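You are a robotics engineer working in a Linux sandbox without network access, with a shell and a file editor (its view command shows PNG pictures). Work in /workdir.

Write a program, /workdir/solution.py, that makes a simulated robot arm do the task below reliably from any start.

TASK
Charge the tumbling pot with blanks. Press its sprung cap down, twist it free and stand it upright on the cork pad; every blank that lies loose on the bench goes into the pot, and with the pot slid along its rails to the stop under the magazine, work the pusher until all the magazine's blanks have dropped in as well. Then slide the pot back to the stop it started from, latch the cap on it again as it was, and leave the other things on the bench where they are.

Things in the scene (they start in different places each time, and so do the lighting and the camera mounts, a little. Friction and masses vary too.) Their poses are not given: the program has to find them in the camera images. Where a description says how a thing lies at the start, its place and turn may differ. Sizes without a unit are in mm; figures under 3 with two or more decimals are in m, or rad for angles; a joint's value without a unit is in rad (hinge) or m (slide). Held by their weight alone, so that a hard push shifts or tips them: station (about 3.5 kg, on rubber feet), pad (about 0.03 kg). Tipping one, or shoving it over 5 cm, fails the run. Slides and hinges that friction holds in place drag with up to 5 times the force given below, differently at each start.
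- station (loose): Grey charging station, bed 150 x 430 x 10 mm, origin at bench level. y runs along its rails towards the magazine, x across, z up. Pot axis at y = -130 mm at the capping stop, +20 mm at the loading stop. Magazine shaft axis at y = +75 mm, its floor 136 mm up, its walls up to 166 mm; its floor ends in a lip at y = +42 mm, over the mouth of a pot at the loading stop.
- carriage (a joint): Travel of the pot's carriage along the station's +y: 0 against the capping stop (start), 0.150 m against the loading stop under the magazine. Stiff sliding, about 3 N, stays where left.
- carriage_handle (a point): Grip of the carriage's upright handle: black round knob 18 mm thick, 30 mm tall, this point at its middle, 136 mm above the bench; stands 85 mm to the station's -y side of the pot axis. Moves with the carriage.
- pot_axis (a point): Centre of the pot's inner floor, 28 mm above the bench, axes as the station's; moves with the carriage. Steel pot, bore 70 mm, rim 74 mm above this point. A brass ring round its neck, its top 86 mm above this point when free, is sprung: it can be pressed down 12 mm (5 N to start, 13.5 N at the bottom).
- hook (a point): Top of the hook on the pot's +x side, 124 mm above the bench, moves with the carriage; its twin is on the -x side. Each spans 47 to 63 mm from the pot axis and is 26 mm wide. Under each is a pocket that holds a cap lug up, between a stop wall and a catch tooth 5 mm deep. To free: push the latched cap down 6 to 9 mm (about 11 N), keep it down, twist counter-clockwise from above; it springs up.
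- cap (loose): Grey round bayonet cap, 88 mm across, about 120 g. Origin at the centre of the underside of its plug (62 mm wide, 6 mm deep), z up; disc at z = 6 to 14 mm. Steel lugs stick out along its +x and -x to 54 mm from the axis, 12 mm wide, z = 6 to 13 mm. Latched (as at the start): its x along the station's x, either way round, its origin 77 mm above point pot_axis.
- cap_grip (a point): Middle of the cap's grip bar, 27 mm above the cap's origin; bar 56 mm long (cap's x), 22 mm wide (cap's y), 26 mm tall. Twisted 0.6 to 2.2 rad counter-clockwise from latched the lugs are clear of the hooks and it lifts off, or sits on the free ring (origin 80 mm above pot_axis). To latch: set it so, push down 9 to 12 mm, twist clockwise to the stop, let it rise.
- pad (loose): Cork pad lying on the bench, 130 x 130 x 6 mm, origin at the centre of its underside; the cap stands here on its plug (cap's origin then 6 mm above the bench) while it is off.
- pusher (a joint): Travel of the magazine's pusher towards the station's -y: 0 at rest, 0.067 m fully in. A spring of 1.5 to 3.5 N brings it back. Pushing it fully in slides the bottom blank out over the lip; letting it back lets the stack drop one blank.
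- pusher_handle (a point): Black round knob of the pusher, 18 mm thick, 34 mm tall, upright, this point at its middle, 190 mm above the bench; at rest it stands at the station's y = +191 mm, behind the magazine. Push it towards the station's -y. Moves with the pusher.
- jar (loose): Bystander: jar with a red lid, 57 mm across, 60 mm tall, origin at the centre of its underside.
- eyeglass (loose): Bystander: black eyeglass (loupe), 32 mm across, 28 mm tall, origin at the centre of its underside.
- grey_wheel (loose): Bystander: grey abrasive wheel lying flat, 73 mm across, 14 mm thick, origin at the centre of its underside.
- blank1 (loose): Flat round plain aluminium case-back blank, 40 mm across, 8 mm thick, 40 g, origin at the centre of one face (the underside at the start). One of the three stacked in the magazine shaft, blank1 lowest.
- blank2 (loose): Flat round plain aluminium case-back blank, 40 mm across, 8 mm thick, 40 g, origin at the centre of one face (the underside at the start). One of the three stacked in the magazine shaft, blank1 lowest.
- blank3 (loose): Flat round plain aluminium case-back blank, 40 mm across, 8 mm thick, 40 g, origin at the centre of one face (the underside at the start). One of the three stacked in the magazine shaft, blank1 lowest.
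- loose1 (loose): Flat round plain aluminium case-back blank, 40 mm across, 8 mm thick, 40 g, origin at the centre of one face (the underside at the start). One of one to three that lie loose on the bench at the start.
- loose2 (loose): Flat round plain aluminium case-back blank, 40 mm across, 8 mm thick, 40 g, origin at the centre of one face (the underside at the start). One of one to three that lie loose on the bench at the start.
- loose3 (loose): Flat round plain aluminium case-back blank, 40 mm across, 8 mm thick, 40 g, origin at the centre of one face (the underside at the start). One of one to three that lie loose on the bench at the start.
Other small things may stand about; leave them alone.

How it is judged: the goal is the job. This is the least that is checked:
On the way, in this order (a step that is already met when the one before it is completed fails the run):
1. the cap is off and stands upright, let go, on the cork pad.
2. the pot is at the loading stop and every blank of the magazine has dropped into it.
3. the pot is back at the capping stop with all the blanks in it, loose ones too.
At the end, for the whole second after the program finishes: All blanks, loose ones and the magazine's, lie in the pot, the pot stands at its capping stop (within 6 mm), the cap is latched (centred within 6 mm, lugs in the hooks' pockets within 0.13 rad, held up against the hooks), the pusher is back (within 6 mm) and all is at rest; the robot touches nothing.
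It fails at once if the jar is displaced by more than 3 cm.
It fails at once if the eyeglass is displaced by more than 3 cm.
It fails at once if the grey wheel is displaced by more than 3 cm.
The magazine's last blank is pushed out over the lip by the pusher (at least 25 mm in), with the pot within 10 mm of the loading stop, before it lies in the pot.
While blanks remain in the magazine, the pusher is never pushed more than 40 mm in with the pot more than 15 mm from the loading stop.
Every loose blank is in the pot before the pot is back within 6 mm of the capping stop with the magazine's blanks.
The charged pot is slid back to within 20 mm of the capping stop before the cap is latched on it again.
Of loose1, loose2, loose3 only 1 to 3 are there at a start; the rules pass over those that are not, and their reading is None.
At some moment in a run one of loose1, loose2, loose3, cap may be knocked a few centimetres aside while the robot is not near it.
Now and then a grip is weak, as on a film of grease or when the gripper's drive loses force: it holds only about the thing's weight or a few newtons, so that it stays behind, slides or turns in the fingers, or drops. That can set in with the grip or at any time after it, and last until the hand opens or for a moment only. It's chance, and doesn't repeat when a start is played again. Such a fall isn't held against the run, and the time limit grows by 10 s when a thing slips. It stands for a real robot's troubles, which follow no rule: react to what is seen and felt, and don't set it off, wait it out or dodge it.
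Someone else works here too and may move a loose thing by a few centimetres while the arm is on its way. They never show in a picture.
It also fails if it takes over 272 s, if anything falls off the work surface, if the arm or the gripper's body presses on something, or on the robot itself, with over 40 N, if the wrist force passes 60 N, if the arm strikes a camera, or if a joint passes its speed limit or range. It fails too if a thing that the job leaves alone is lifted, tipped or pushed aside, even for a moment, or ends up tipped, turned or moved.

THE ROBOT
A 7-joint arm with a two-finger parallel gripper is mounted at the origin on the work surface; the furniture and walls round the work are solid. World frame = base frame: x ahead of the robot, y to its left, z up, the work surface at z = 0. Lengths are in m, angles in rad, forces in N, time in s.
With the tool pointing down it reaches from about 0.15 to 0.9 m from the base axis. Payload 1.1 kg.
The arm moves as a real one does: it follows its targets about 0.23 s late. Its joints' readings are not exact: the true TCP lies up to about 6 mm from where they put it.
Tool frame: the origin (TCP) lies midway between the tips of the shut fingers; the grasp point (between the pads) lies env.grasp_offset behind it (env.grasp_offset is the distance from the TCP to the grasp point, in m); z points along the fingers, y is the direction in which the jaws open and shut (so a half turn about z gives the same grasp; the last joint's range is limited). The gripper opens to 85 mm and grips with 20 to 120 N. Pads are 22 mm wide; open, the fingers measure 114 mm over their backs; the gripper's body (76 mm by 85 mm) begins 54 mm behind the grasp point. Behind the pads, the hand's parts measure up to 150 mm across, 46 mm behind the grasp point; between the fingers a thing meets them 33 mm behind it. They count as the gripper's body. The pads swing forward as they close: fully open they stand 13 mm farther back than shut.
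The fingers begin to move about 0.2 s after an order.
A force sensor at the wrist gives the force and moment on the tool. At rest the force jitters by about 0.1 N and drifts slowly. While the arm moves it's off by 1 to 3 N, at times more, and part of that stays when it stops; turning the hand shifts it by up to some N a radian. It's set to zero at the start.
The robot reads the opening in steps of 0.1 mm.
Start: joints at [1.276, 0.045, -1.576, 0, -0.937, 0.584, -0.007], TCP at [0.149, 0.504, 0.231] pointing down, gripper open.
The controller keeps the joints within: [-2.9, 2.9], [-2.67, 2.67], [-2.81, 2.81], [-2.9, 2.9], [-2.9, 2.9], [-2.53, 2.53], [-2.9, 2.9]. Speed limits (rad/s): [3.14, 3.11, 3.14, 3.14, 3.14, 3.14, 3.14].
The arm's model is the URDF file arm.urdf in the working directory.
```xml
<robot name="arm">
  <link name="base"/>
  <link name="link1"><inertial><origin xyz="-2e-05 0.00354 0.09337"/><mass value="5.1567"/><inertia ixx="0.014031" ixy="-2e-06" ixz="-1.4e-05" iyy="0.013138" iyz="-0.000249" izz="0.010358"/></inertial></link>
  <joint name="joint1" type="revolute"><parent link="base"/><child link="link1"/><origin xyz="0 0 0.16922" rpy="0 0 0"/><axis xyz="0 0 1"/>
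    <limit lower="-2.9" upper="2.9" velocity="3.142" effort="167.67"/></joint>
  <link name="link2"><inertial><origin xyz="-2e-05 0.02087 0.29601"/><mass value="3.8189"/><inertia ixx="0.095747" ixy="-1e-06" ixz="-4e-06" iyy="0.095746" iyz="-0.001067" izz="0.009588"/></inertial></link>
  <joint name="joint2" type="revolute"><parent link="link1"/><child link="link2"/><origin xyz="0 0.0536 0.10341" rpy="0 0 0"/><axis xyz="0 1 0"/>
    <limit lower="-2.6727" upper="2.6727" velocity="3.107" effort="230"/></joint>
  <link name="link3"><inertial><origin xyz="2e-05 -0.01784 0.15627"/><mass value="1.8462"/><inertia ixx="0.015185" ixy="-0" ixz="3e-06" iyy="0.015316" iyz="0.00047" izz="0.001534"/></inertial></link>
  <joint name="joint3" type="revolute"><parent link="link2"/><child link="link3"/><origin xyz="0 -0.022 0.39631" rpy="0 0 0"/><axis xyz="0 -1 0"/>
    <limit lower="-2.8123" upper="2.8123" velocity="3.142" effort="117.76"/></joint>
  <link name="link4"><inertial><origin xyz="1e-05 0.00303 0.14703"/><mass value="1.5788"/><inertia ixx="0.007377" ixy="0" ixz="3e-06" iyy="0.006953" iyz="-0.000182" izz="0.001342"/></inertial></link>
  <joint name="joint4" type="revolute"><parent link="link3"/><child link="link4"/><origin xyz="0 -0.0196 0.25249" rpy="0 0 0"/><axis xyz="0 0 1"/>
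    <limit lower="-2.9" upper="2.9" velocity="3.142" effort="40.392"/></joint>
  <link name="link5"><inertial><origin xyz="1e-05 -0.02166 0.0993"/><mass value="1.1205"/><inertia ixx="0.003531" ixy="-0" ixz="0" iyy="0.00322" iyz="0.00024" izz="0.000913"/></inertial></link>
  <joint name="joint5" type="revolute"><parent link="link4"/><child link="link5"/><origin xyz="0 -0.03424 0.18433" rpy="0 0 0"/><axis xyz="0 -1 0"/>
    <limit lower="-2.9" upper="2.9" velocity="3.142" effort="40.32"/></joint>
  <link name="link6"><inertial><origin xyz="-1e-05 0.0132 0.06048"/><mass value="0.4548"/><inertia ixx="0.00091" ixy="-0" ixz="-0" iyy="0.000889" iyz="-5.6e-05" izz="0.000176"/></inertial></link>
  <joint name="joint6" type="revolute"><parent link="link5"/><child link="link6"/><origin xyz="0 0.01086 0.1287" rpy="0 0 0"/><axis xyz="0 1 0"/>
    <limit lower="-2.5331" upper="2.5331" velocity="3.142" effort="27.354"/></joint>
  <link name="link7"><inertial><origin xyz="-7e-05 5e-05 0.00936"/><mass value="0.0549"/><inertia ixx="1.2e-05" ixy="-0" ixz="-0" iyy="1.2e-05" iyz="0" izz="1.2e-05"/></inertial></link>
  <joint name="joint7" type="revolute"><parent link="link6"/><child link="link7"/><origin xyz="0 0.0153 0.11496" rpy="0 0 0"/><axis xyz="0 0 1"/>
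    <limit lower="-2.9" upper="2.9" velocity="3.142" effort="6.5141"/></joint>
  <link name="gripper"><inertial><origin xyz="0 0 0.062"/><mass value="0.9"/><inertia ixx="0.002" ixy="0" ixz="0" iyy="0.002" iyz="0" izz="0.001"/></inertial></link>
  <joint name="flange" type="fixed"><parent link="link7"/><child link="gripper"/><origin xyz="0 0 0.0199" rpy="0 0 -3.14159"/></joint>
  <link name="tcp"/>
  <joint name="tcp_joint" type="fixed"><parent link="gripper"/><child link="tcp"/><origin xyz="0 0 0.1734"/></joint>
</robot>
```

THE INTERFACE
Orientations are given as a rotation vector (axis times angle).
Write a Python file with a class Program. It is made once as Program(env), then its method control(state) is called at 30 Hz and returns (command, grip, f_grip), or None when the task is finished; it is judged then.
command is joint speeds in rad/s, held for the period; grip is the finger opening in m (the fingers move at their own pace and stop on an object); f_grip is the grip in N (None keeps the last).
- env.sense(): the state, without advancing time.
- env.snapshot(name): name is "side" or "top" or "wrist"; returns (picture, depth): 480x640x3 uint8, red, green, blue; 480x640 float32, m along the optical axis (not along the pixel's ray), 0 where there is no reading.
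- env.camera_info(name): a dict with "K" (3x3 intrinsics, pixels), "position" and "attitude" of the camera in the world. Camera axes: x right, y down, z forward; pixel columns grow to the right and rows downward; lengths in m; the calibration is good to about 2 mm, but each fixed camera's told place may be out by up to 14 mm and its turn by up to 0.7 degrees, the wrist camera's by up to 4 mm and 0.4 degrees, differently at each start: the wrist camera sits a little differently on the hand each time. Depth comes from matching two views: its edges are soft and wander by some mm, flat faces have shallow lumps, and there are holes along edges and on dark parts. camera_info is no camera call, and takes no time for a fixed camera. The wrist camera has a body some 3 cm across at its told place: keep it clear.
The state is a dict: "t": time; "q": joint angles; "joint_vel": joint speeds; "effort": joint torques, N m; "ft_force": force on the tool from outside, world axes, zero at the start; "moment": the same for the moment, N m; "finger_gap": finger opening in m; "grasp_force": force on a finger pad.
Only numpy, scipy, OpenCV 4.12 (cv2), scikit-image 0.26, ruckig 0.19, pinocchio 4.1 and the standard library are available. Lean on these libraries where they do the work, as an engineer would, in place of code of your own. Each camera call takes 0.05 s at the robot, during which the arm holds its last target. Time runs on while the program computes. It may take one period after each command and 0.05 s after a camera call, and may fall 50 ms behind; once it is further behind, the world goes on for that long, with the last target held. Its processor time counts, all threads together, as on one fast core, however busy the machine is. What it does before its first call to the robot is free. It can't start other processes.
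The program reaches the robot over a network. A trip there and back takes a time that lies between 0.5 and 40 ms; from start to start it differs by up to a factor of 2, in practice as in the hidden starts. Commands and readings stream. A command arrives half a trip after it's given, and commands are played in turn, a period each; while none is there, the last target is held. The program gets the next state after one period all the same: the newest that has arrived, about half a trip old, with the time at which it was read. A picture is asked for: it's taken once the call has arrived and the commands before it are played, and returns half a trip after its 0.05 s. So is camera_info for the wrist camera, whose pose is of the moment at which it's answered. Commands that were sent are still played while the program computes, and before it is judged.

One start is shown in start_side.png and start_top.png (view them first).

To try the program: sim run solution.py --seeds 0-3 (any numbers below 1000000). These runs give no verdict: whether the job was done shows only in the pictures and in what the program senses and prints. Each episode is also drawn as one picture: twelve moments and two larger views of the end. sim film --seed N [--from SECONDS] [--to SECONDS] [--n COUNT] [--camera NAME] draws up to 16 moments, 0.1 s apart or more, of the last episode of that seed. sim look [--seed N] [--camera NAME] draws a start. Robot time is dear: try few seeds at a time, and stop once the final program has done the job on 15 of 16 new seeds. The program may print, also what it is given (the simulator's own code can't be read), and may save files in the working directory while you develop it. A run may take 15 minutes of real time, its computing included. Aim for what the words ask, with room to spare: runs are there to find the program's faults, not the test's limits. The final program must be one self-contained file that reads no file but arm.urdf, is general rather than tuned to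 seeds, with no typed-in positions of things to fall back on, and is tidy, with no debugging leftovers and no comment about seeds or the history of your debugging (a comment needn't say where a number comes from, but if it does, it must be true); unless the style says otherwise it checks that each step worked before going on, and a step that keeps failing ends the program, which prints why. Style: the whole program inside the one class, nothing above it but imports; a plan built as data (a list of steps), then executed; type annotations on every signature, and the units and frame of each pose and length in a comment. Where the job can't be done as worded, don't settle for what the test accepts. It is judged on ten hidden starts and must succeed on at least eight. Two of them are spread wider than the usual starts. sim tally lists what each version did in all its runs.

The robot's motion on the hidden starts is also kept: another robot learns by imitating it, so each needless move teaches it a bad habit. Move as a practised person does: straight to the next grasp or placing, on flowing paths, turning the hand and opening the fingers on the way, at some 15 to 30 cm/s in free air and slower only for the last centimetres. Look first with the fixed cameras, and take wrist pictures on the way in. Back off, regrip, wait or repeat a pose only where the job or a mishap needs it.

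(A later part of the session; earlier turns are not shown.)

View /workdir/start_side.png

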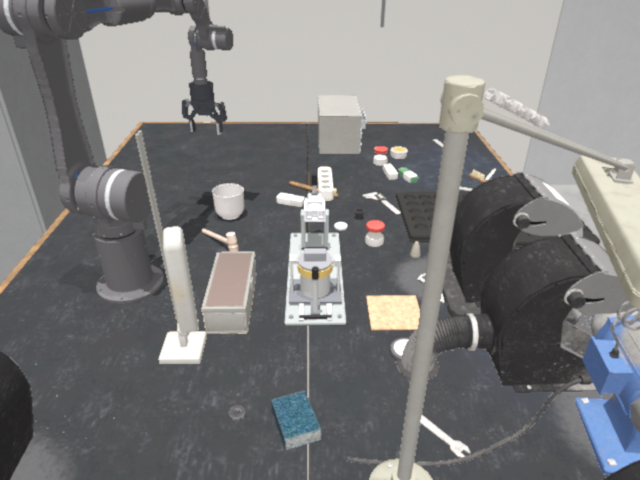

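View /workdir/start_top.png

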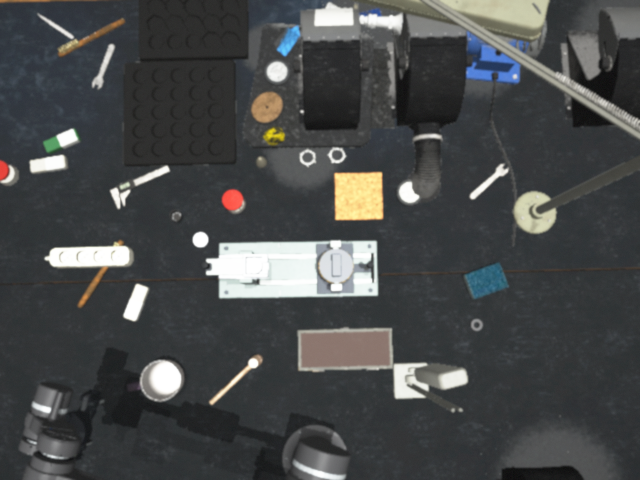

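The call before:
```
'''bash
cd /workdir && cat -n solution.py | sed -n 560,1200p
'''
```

```text
   560	        return self.along_rails(self.PUSHER_Y)
   561	
   562	    def cap_twist(self) -> float:
   563	        """The cap's turn from latched (rad, counter-clockwise from above)."""
   564	        return self.wrapped(self.cap.yaw - self.yaw - 1.1, np.pi) + 1.1
   565	
   566	    def cap_is_on_pot(self) -> bool:
   567	        return bool(np.linalg.norm(self.cap.place - self.pot.place) < 0.008 and self.cap.tilt < 0.1
   568	                    and abs(self.cap.top - self.BAR_TOP - self.CAP_LATCHED) < 0.009)
   569	
   570	    def cap_is_latched(self) -> bool:
   571	        return bool(np.linalg.norm(self.cap.place - self.pot.place) < 0.005 and self.cap.tilt < 0.03
   572	                    and abs(self.cap.top - self.BAR_TOP - self.CAP_LATCHED) < 0.0015 and abs(self.cap_twist()) < 0.11)
   573	
   574	    def cap_is_on_pad(self) -> bool:
   575	        offset = self.turned(self.cap.place - self.pad.place, -self.pad.yaw)
   576	        return bool(np.abs(offset).max() < 0.034 and self.cap.tilt < 0.06
   577	                    and abs(self.cap.top - self.BAR_TOP - self.PAD_TOP) < 0.003)
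   578	
   579	    def just_seen(self, thing: Thing) -> bool:
   580	        return thing.seen >= max(self.state["t"] - 0.01, 0.01)
   581	
   582	    def magazine_is_empty(self, view: View) -> bool:
   583	        heights = view.points[self.near(view, self.along_rails(self.SHAFT_Y), 0.016) & view.level][:, 2]
   584	        self.require(len(heights) > 10, "the inside of the magazine is not to be seen")
   585	        return bool(np.percentile(heights, 80) < self.SHAFT_FLOOR + self.BLANK_THICKNESS / 2)
   586	
   587	    # ------------------------------------------------------------------ moving
   588	
   589	    def prepare_arm(self) -> None:
   590	        self.posture, self.joints = self.state["q"].copy(), self.state["q"].copy()  # rad: preferred, last commanded
   591	        self.unloaded = self.force()  # N, world: the force sensor's reading in free air
   592	        start = self.measured_pose()
   593	        self.plane = self.Glide(start[self.PLANE], [0.8, 0.8, 5.0, 2.0], self.PERIOD)  # world x, y, yaw and lean
   594	        self.lift = self.Glide(start[[2]], [0.9], self.PERIOD)  # world z
   595	
   596	    @property
   597	    def pose(self) -> np.ndarray:
   598	        """The pose that the commanded path has reached."""
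   599	        return np.insert(self.plane.position, 2, self.lift.position)
   600	
   601	    def measured_pose(self) -> np.ndarray:
   602	        """The pose that the joint readings give."""
   603	        tool = self.tool(self.state["q"])
   604	        _, lean, yaw = pin.rpy.matrixToRpy(tool.rotation)
   605	        return np.array([*tool.translation, yaw, lean])
   606	
   607	    def tool(self, joints: np.ndarray) -> pin.SE3:
   608	        """The tool frame in the world at these joint angles (rad)."""
   609	        pin.framesForwardKinematics(self.model, self.data, joints)
   610	        return self.data.oMf[self.tcp_frame].copy()
   611	
   612	    def force(self) -> np.ndarray:
   613	        """The force on the tool (N, world), lightly smoothed."""
   614	        return np.mean([state["ft_force"] for state in list(self.history)[-2:]], axis=0)
   615	
   616	    def tick(self) -> Motion:
   617	        """Follow the path for one period."""
   618	        self.plane.advance()
   619	        self.lift.advance()
   620	        pose = self.pose + self.LEAD * np.insert(self.plane.velocity, 2, self.lift.velocity)
   621	        goal = pin.SE3(pin.rpy.rpyToMatrix(np.pi, pose[4], pose[3]), pose[:3] + self.trim)
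   622	        joints = self.joints.copy()
   623	        for _ in range(2):
   624	            tool = self.tool(joints)
   625	            error = np.append(goal.translation - tool.translation, pin.log3(goal.rotation @ tool.rotation.T))
   626	            jacobian = pin.computeFrameJacobian(self.model, self.data, joints, self.tcp_frame, pin.LOCAL_WORLD_ALIGNED)
   627	            relax = 3.0 * np.linalg.norm(error[:3]) * (self.posture - joints) * [0, 0, 0, 1, 1, 1, 0]
   628	            damped = jacobian @ jacobian.T + 1e-5 * np.eye(6)
   629	            joints += relax + jacobian.T @ np.linalg.solve(damped, error - jacobian @ relax)
   630	        speeds = (joints - self.joints) / self.PERIOD
   631	        speeds /= max(1.0, np.abs(speeds).max() / 2.6)
   632	        self.joints = self.joints + speeds * self.PERIOD
   633	        yield speeds, self.opening, self.squeeze
   634	        self.mind_load()
   635	
   636	    def aim_level(self, place: np.ndarray, speed: float, end_velocity: Any = (0.0, 0.0)) -> None:
   637	        """Head for a place at this speed (m/s), to pass it with this velocity (m/s, world)."""
   638	        self.plane.aim([*place, *self.plane.position[2:]], self.plane_speeds(place, speed), [*end_velocity, 0, 0])
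   639	
   640	    def plane_speeds(self, target: np.ndarray, speed: float) -> np.ndarray:
   641	        """Limits for world x, y (m/s), yaw and lean (rad/s) that give this speed (m/s) towards a place or pose."""
   642	        way = np.abs(target[:2] - self.plane.position[:2])
   643	        return np.append(speed * np.maximum(way / max(np.linalg.norm(way), 1e-6), 0.4), [self.TURN, self.TURN / 2])
   644	
   645	    def brake(self) -> None:
   646	        """Come smoothly to rest."""
   647	        for glide in (self.plane, self.lift):
   648	            glide.aim(glide.position + 0.25 * glide.velocity, glide.input.max_velocity)
   649	
   650	    def halt(self) -> None:
   651	        """Stop at once, taking the path back to where the lagging hand is."""
   652	        for glide in (self.plane, self.lift):
   653	            glide.halt(glide.position - self.LAG * glide.velocity)
   654	
   655	    def settle(self, joint_speed: float = 0.04) -> Motion:
   656	        """Wait until the path has ended and the joints turn slower than this (rad/s)."""
   657	        while not (self.plane.arrived and self.lift.arrived):
   658	            yield from self.tick()
   659	        for _ in range(12):
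   660	            if np.abs(self.state["joint_vel"]).max() < joint_speed:
   661	                return
   662	            yield from self.tick()
   663	
   664	    def rise(self, distance: float) -> Motion:
   665	        """Go straight up, and take a picture on the way once the hand has risen by this distance (m)."""
   666	        z = self.measured_pose()[2] + distance
   667	        self.lift.aim([z + 0.035], [self.CLIMB])
   668	        while self.measured_pose()[2] < z and not self.lift.arrived:
   669	            yield from self.tick()
   670	        self.look()
   671	
   672	    def search(self, place: np.ndarray, found: Callable[[], bool]) -> Motion:
   673	        """Look down from over a place, and then from round it, until found()."""
   674	        for offset in [(0, 0), (-0.15, 0), (0, 0.15), (0.12, 0), (0, -0.15)]:
   675	            if found():
   676	                return
   677	            spot = place + self.turned(offset, self.yaw)
   678	            spot *= np.clip(np.linalg.norm(spot), 0.3, 0.72) / np.linalg.norm(spot)
   679	            pose = np.array([*spot, self.bench + 0.24, self.reachable_yaw(spot, self.yaw, np.pi), 0])
   680	            if self.floors(pose[None, self.PLANE])[0] < pose[2]:
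   681	                yield from self.travel(pose.copy, looks=())
   682	                self.look()
   683	
   684	    def travel(self, goal: Callable[[], np.ndarray], looks: tuple[float, ...],
   685	               sure: Callable[[], bool] = lambda: True, set_down: bool = False) -> Motion:
   686	        """Fly up, over and down to the pose goal() in one arc, clear of the height map.
   687	
   688	        A wrist picture is taken, and the goal renewed, at each of the distances to go (m) in looks;
   689	        after the last of them sure() must hold. With set_down, a support met early ends the move.
   690	        """
   691	        self.room, self.under_way = np.inf, False
   692	        target = goal()
   693	        pending = [d for d in looks if d < np.linalg.norm(target[:3] - self.pose[:3]) - 0.02] or list(looks[-1:])
   694	        speeds = self.plane_speeds(target, self.CRUISE)
   695	        while True:
   696	            aside, above = np.linalg.norm(target[:2] - self.pose[:2]), self.pose[2] - target[2]
   697	            if pending and np.hypot(aside, above) < pending[0] and self.lift.velocity[0] < 0.1:
   698	                pending = [distance for distance in pending if distance < np.hypot(aside, above) - 0.015]
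   699	                self.look()
   700	                target, before = goal(), target
   701	                if np.linalg.norm(target[:2] - before[:2]) > 0.02:
   702	                    pending, speeds = pending or list(looks[-1:]), self.plane_speeds(target, self.CRUISE)
   703	                self.require(len(pending) > 0 or sure(), "the thing to be grasped is not where it was")
   704	                continue
   705	            self.plane.aim(target[self.PLANE], speeds)
   706	            landing = aside < 0.006 and np.abs(target[3:] - self.pose[3:]).max() < 0.08
   707	            if landing:
   708	                self.aim_landing(target[2])
   709	            else:
   710	                self.aim_arc(target)
   711	            yield from self.tick()
   712	            load = self.force() - self.unloaded
   713	            if np.linalg.norm(load) < 5.0 and above > 0.012:
   714	                self.unloaded += 0.15 * load
   715	            if landing and self.lift.velocity[0] < 0 and load[2] > (4.5 if set_down and above < 0.02 else 9.0):
   716	                self.halt()
   717	                self.require(set_down and above < 0.02, "the hand has met something on the way down")
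   718	                return
   719	            if load[2] < -14.0 or not landing and self.under_way and np.linalg.norm(load[:2]) > 14.0:
   720	                self.halt()
   721	                raise self.Failed("the hand has caught on something")
   722	            if landing and not pending and np.hypot(aside, above) < 0.003:
   723	                return
   724	
   725	    def aim_arc(self, target: np.ndarray) -> None:
   726	        """Fly as low as keeps above all on the way to a pose; hold back the level motion while too low for it."""
   727	        times, path = self.plane.preview(0.08)
   728	        floors = self.floors(path)
   729	        moved = np.abs((path - path[0]) * [1, 1, 0.06, 0.1]).max(axis=1) > 0.003
   730	        lowest = max(floors[-1], target[2] + 0.012,
   731	                     min(self.pose[2], target[2] + 0.025 + 0.8 * np.linalg.norm(target[:2] - self.pose[:2])))
   732	        for z, allowed in ((lowest, 0.002), (max(lowest, floors.max()), 0.012 if self.under_way else 0.005)):
   733	            self.lift.aim([z], [self.CLIMB])
   734	            lift_times, heights = self.lift.preview(0.08)
   735	            if np.all((floors - np.interp(times, lift_times, heights[:, 0]))[moved] < allowed):
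   736	                self.under_way = True
   737	                return
   738	        self.under_way = False
   739	        self.plane.aim(self.plane.position + 0.25 * self.plane.velocity, self.plane.input.max_velocity)
   740	
   741	    def aim_landing(self, z: float) -> None:
   742	        """Go down to this world z (m), creeping over the last stretch, which is longer where room is short."""
   743	        slow_from = z + 0.008 if self.room > 0.002 else max(z + 0.008, self.floor_here() - self.MARGIN)
   744	        if self.lift.input.target_velocity[0] < 0 and abs(self.lift.target[0] - slow_from) < 0.003:
   745	            slow_from = self.lift.target[0]  # a small correction while braking would only jolt the hand
   746	        if self.pose[2] > slow_from + (0.001 if self.lift.velocity[0] < -self.CREEP else 0.006):
   747	            self.lift.aim([slow_from], [self.CLIMB], [-self.CREEP])
   748	        else:
   749	            self.lift.aim([z], [self.CLIMB if self.pose[2] < z - 0.01 else max(self.CREEP, -0.9 * self.lift.velocity[0])])
   750	
   751	    def reachable_yaw(self, place: np.ndarray, yaw: float, symmetry: float) -> float:
   752	        """Of the yaws (rad) that differ from this one by the symmetry, that nearest the last joint's middle."""
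   753	        bearing = np.arctan2(place[1], place[0])
   754	        return bearing + self.wrapped(yaw - bearing, symmetry)
   755	
   756	    # ------------------------------------------------------------------ room for the hand
   757	
   758	    def hand_outline(self, lean: float, reach: float) -> tuple[np.ndarray, np.ndarray, np.ndarray]:
   759	        """The hand at this lean (rad) and its load as boxes seen from above, sampled out to reach (m) round them.
   760	
   761	        Returns the samples (m from the TCP, along the hand's yaw and across), each box's distance
   762	        from each sample (m), and each box's underside (m above the TCP).
   763	        """
   764	        jaw = max(self.opening, self.BLANK_WIDTH if self.held == "blank" else self.BAR_WIDTH) / 2
   765	        boxes = [  # m, tool frame: from x, to x, half width in y, from and to distance behind the TCP
   766	            (-0.011, 0.011, jaw + 0.015, 0.0, 0.042),  # fingers
   767	            (-0.019, 0.019, 0.044 + 0.75 * jaw, 0.042, 0.062),  # their knuckles
   768	            (-0.019, 0.019, 0.062 + 0.3 * jaw, 0.062, 0.110),  # their links
   769	            (-0.038, 0.038, 0.043, 0.070, 0.245),  # body
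   770	            (0.038, 0.098, 0.028, 0.122, 0.165),  # camera
   771	            (-0.080, 0.080, 0.080, 0.245, 0.300),  # wrist
   772	        ]
   773	        loads = {"cap": [(-x, x, y, -0.016, 0.0) for x, y in ((0.054, 0.008), (0.040, 0.026), (0.026, 0.040))],
   774	                 "blank": [(-0.020, 0.020, 0.020, -0.004, 0.0)]}
   775	        back, front, half_width, low, high = np.array(boxes + loads.get(self.held, [])).T[:, :, None]
   776	        tip = np.sin(lean)
   777	        underside = low * np.cos(lean) - np.maximum(back * tip, front * tip)
   778	        back, front = back + np.minimum(low * tip, high * tip), front + np.maximum(low * tip, high * tip)
   779	        x, y = np.mgrid[back.min() - reach:front.max() + reach:self.CELL, -0.1:0.1:self.CELL].reshape(2, -1)
   780	        distance = np.hypot(x - np.clip(x, back, front), y - np.clip(y, -half_width, half_width))
   781	        keep = distance.min(axis=0) <= reach
   782	        return np.stack([x[keep], y[keep]]), distance[:, keep], underside
   783	
   784	    def heights_under(self, heights: np.ndarray, samples: np.ndarray, spots: np.ndarray) -> np.ndarray:
   785	        """A height map's values under the hand's samples, for each spot (world x, y, yaw, lean)."""
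   786	        cos, sin = np.cos(spots[:, 2:3]), np.sin(spots[:, 2:3])
   787	        row = (spots[:, :1] + cos * samples[0] - sin * samples[1] - self.MAP_CORNER[0]) / self.CELL
   788	        column = (spots[:, 1:2] + sin * samples[0] + cos * samples[1] - self.MAP_CORNER[1]) / self.CELL
< truncated lines 230-429 >
....uint8(own), np.ones((3, 3), np.uint8)) > 0] = np.nan
   989	        rotation, bench = self.fit_bench(in_tool @ np.float32(tool.rotation.T), self.bench - tool.translation[2], 0.012)
   990	        trust = 0.4 if abs(self.lift.velocity[0]) > 0.08 else 1.0  # a picture's time is uncertain by some ms
   991	        self.bench += trust * (tool.translation[2] + bench - self.bench)
   992	        points = in_tool @ np.float32(rotation @ tool.rotation).T + np.float32([*tool.translation[:2], -bench])
   993	        heights = np.ascontiguousarray(points[..., 2])
   994	        rise = np.hypot(cv2.Sobel(heights, -1, 1, 0), cv2.Sobel(heights, -1, 0, 1)) / 8
   995	        run = depth * np.linalg.norm(self.wrist_rays[0, 1] - self.wrist_rays[0, 0])
   996	        level = (rise < 0.55 * run) & np.isfinite(heights)
   997	        camera = rotation @ tool.rotation @ self.mount + [*tool.translation[:2], -bench]
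   998	        return self.View(points, cv2.cvtColor(picture[::2, ::2], cv2.COLOR_RGB2HSV), level, self.state["t"], camera)
   999	
  1000	    def see_station(self, view: View) -> None:
  1001	        """Locate the magazine, the pot and the rails between them, and measure how full the pot is."""
  1002	        magazine = self.magazine_in(view)
  1003	        if magazine is not None:
  1004	            moved = magazine - self.magazine.place
  1005	            if self.magazine.seen < 0:
  1006	                self.top_error = moved
  1007	                for thing in (self.pad, self.cap, *self.blanks):
  1008	                    thing.place = thing.place + moved * (thing.seen < 0)
  1009	            if self.pot.seen < 0 or np.linalg.norm(moved) > 0.008:
  1010	                self.pot.place = self.pot.place + moved
  1011	            self.magazine.place, self.magazine.seen = magazine, view.time
  1012	        elif self.magazine.seen >= 0:
  1013	            self.see_bed_end(view)
  1014	
  1015	        pot = self.pot_in(view)
  1016	        if pot is None:
  1017	            return
  1018	        moved = pot - self.pot.place
  1019	        from_afar = np.linalg.norm(self.pose[:2] - pot) > 0.09 or np.linalg.norm(self.plane.velocity[:2]) > 0.1
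  1020	        trust = 0.25 if from_afar and self.pot.seen >= 0 and np.linalg.norm(moved) < 0.005 else 1.0
  1021	        self.pot.place, self.pot.seen = self.pot.place + trust * moved, view.time
  1022	        if magazine is not None and np.linalg.norm(magazine - pot) > 0.15:
  1023	            self.yaw += self.wrapped(np.arctan2(*(magazine - pot)[::-1]) - np.pi / 2 - self.yaw, 2 * np.pi)
  1024	        inside = view.points[self.near(view, pot, 0.030) & (view.points[..., 2] < self.RING_TOP + 0.002)][:, 2]
  1025	        if len(inside) > 150:
  1026	            self.fill = float(np.percentile(inside, 98)) - self.POT_FLOOR
  1027	
  1028	    def magazine_in(self, view: View) -> np.ndarray | None:
  1029	        """The magazine's place, by the top of its walls."""
  1030	        for patch in self.patches_at(view, self.MAGAZINE_TOP, self.magazine.place, 0.11):
  1031	            middle, size = self.extent(patch, self.yaw)
  1032	            if np.abs(size - self.MAGAZINE_SIZE).max() < 0.005:
  1033	                return self.unbiased(view, middle, self.MAGAZINE_TOP)
  1034	        return None
  1035	
  1036	    def pot_in(self, view: View) -> np.ndarray | None:
  1037	        """The pot's place, by its brass ring or, when the cap hides that, by its hooks."""
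  1038	        brass = self.is_cork(view) & (np.abs(view.points[..., 2] - self.RING_TOP) < 0.002)
  1039	        ring = view.points[brass & self.near(view, self.pot.place, 0.22)][:, :2] - self.pot.place
  1040	        if len(ring) > 150:
  1041	            terms = np.column_stack([2 * ring, np.ones(len(ring))])
  1042	            middle = np.linalg.lstsq(terms, (ring ** 2).sum(axis=1), rcond=None)[0][:2]
  1043	            radii = np.linalg.norm(ring - middle, axis=1)
  1044	            if abs(radii.mean() - self.RING_RADIUS) < 0.001 and radii.std() < 0.002:
  1045	                return self.unbiased(view, self.pot.place + middle, self.RING_TOP)
  1046	        hooks = [self.extent(patch, self.yaw) for patch in self.patches_at(view, self.HOOK_TOP, self.pot.place, 0.11)]
  1047	        hooks = [middle for middle, size in hooks if np.abs(size - (0.015, 0.025)).max() < 0.005]
  1048	        if len(hooks) == 2 and abs(np.linalg.norm(hooks[0] - hooks[1]) - 0.110) < 0.005:
  1049	            return self.unbiased(view, np.mean(hooks, axis=0), self.HOOK_TOP)
  1050	        return None
  1051	
  1052	    @staticmethod
  1053	    def unbiased(view: View, place: np.ndarray, height: float) -> np.ndarray:
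  1054	        """The place of a raised face: seen aslant it loses its far edge, and so seems nearer than it is."""
  1055	        return place + 0.0028 * (place - view.camera[:2]) / (view.camera[2] - height)
  1056	
  1057	    def see_bed_end(self, view: View) -> None:
  1058	        """Follow a slip of the station along its rails by the bed's near end, while the magazine is out of view."""
  1059	        end = self.along_rails(self.BED_Y - self.BED_SIZE[1] / 2)
  1060	        points = view.points[self.near(view, end, 0.07)]
  1061	        along = (points[:, :2] - end) @ self.rails
  1062	        bed, bench = along[np.abs(points[:, 2] - self.BED_TOP) < 0.0015], along[np.abs(points[:, 2]) < 0.0015]
  1063	        if min(len(bed), len(bench)) > 200:
  1064	            last, first = np.percentile(bench, 99), np.percentile(bed, 1)
  1065	            if -0.001 < first - last < 0.012:
  1066	                self.magazine.place = self.magazine.place + (first + last) / 2 * self.rails
  1067	
  1068	    def see_pad(self, view: View) -> None:
  1069	        """Move the pad's place as little as takes in all the cork that is seen."""
  1070	        low = np.abs(view.points[..., 2] - self.PAD_TOP) < 0.003
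  1071	        patches = self.patches(view.points[..., :2], self.is_cork(view) & low & self.near(view, self.pad.place, 0.17), 300)
  1072	        if patches:
  1073	            cork = np.vstack(patches)
  1074	            _, size, yaw = self.outline(cork)
  1075	            if np.abs(size - self.PAD_SIDE).max() < 0.008:
  1076	                self.pad.yaw = yaw
  1077	            middle, size = self.extent(cork, self.pad.yaw)
  1078	            play = np.maximum(self.PAD_SIDE - size, 0) / 2
  1079	            offset = np.clip(self.turned(self.pad.place - middle, -self.pad.yaw), -play, play)
  1080	            self.pad.place, self.pad.seen = middle + self.turned(offset, self.pad.yaw), view.time
  1081	
  1082	    def see_cap_and_blanks(self, view: View) -> None:
  1083	        """Pick the cap's bar and the blanks out of the small flat grey faces, on whatever they lie."""
  1084	        found = []
  1085	        for patch in self.patches(view.points, view.level & (view.hsv[..., 1] < 80), 40, 6000):
  1086	            area = cv2.contourArea(cv2.convexHull(patch[:, :2].copy()))
  1087	            if not 0.0004 < area < 0.0015:
  1088	                continue
  1089	            centre = patch.mean(axis=0)
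  1090	            normal = np.linalg.svd(patch - centre, full_matrices=False)[2][2]
  1091	            normal *= np.sign(normal[2])
  1092	            if np.std((patch - centre) @ normal) > 0.0008:
  1093	                continue
  1094	            middle, radius = (np.array(value) / 1000 for value in cv2.minEnclosingCircle(1000 * patch[:, :2]))
  1095	            middle = np.append(middle, centre[2] - (middle - centre[:2]) @ normal[:2] / normal[2])
  1096	            face = self.Thing(middle[:2], float(middle[2]), normal=tuple(normal[:2]), seen=view.time)
  1097	            around = view.points[self.near(view, face.place, 0.07)] - middle
  1098	            drop = -around @ normal
  1099	            reach = np.linalg.norm(around + drop[:, None] * normal, axis=1)
  1100	            if 0.016 < radius < 0.020 and area > 0.8 * np.pi * radius ** 2 and self.is_loose_blank(face, reach, drop):
  1101	                found.append(face)
  1102	            elif 0.022 < radius < 0.032 and self.held != "cap" and self.is_cap_bar(face, reach, drop):
  1103	                shift, size, yaw = self.outline(around[(np.abs(drop) < 0.0025) & (reach < 0.034), :2])
  1104	                if np.abs(size - (self.BAR_WIDTH, 0.055)).max() < 0.006:
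  1105	                    face.place, face.yaw = self.unbiased(view, face.place + shift, face.top), yaw + np.pi / 2
  1106	                    self.cap = face
  1107	
  1108	        def still_there(blank: Program.Thing) -> bool:
  1109	            if any(np.linalg.norm(blank.place - other.place) < 0.03 for other in found):
  1110	                return False
  1111	            radius = 0.012 if blank.seen > 0 else 0.025
  1112	            spot = view.points[self.near(view, blank.place, radius)]
  1113	            in_full_view = len(spot) > 20 and cv2.contourArea(cv2.convexHull(spot[:, :2].copy())) > 2.3 * radius ** 2
  1114	            return not in_full_view or spot[:, 2].max() > blank.top - 0.004
  1115	
  1116	        self.blanks = found + [blank for blank in self.blanks if still_there(blank)]
  1117	
  1118	    def is_loose_blank(self, face: Thing, reach: np.ndarray, drop: np.ndarray) -> bool:
  1119	        """Whether a round face is solid, stands proud and is not yet stowed.
  1120	
  1121	        reach and drop tell for the points round it how far (m) they lie from its middle and below it.
  1122	        """
  1123	        rim = drop[(reach > 0.023) & (reach < 0.029) & (drop > -0.012)]
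  1124	        solid = np.all(np.abs(drop[reach < 0.01]) < 0.003)
  1125	        stowed = min(np.linalg.norm(face.place - place) for place in (self.pot.place, self.magazine.place)) < 0.025
  1126	        on_station = np.all(np.abs(self.turned(face.place - self.along_rails(0.0), -self.yaw)) < (0.08, 0.25))
  1127	        return bool(solid and np.sum(rim > 0.004) > max(10, 0.6 * len(rim)) and not stowed and (face.top < 0.06 or on_station))
  1128	
  1129	    def is_cap_bar(self, face: Thing, reach: np.ndarray, drop: np.ndarray) -> bool:
  1130	        """Whether the cap's disc, and no wider surface, lies below a face; reach and drop (m) as for a blank."""
  1131	        at_disc = np.abs(drop - self.BAR_TOP + self.DISC_TOP) < 0.003
  1132	        within, beyond = at_disc[(reach > 0.032) & (reach < 0.041)], at_disc[(reach > 0.049) & (reach < 0.06)]
  1133	        return bool(face.top > self.BAR_TOP - 0.004 and within.sum() > max(40, 0.7 * len(within))
  1134	                    and 2 * beyond.sum() < len(beyond))
  1135	
  1136	    # ------------------------------------------------------------------ picture and plane geometry
  1137	
  1138	    @staticmethod
  1139	    def pixel_rays(intrinsics: np.ndarray) -> np.ndarray:
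  1140	        """Each pixel's ray in the camera frame, per m of depth."""
  1141	        row, column = np.mgrid[:480, :640]
  1142	        return np.float32(np.dstack([column, row, np.ones_like(row)]) @ np.linalg.inv(intrinsics).T)
  1143	
  1144	    @staticmethod
  1145	    def cleaned(depth: np.ndarray, jump: float) -> np.ndarray:
  1146	        """Depth (m) with specks filled, and NaN in holes and where it changes by more than jump (m) within a pixel."""
  1147	        depth = cv2.medianBlur(depth, 3)
  1148	        spread = cv2.morphologyEx(depth, cv2.MORPH_GRADIENT, np.ones((3, 3), np.uint8))
  1149	        return np.where((depth > 0) & (spread < jump), depth, np.float32(np.nan))
  1150	
  1151	    @staticmethod
  1152	    def fit_bench(points: np.ndarray, expected: float, tolerance: float) -> tuple[np.ndarray, float]:
  1153	        """The rotation that levels the bench in these points (m, world axes), and the bench's z after it."""
  1154	        points = points[::5, ::5].reshape(-1, 3)
  1155	        points = points[np.abs(points[:, 2] - expected) < tolerance]
  1156	        if len(points) < 150:
  1157	            return np.eye(3, dtype=np.float32), expected
  1158	        terms = np.column_stack([points[:, :2], np.ones(len(points))])
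  1159	        plane = np.array([0, 0, np.percentile(points[:, 2], 25)])
  1160	        for band in (0.35, 0.25, 0.2, 0.2):
  1161	            close = np.abs(terms @ plane - points[:, 2]) < band * tolerance
  1162	            plane = np.linalg.lstsq(terms[close], points[close, 2], rcond=None)[0]
  1163	        return np.float32(pin.exp3(np.array([-plane[1], plane[0], 0.0]))), float(plane[2])
  1164	
  1165	    @staticmethod
  1166	    def is_cork(view: View) -> np.ndarray:
  1167	        return cv2.inRange(view.hsv, (8, 50, 90), (35, 255, 255)) > 0
  1168	
  1169	    @staticmethod
  1170	    def near(view: View, place: np.ndarray, radius: float) -> np.ndarray:
  1171	        """Which of a view's points lie within this radius (m) of a place."""
  1172	        return (view.points[..., 0] - float(place[0])) ** 2 + (view.points[..., 1] - float(place[1])) ** 2 < radius ** 2
  1173	
  1174	    @staticmethod
  1175	    def patches(values: np.ndarray, mask: np.ndarray, least: int, most: int = 10 ** 6) -> list[np.ndarray]:
  1176	        """The values in each connected part of a mask that has between least and most pixels."""
  1177	        _, labels, stats, _ = cv2.connectedComponentsWithStats(np.uint8(mask), connectivity=4)
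  1178	        return [values[y:y + h, x:x + w][labels[y:y + h, x:x + w] == label]
  1179	                for label, (x, y, w, h, area) in enumerate(stats) if label and least <= area <= most]
  1180	
  1181	    def patches_at(self, view: View, height: float, place: np.ndarray, radius: float) -> list[np.ndarray]:
  1182	        """The places of each face at this height (m) within radius (m) of a place."""
  1183	        mask = (np.abs(view.points[..., 2] - height) < 0.0025) & self.near(view, place, radius)
  1184	        mask &= cv2.dilate(np.uint8(mask & view.level), np.ones((5, 5), np.uint8)) > 0
  1185	        return self.patches(view.points[..., :2], mask, 25)
  1186	
  1187	    @staticmethod
  1188	    def outline(places: np.ndarray) -> tuple[np.ndarray, np.ndarray, float]:
  1189	        """The smallest rectangle round places: its middle, its short and long side (m), the short side's yaw."""
  1190	        middle, size, angle = cv2.minAreaRect(np.float32(1000 * places))
  1191	        return np.array(middle) / 1000, np.sort(size) / 1000, np.radians(angle) + np.pi / 2 * (size[0] > size[1])
  1192	
  1193	    def extent(self, places: np.ndarray, yaw: float) -> tuple[np.ndarray, np.ndarray]:
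  1194	        """The middle and the sides (m) of the rectangle round places whose first side has this yaw."""
  1195	        low, high = np.percentile(self.turned(places, -yaw), [0.5, 99.5], axis=0)
  1196	        return self.turned((low + high) / 2, yaw), high - low
  1197	
  1198	    @staticmethod
  1199	    def turned(vectors: Any, angle: float) -> np.ndarray:
  1200	        """Level vectors turned counter-clockwise by an angle (rad)."""
```

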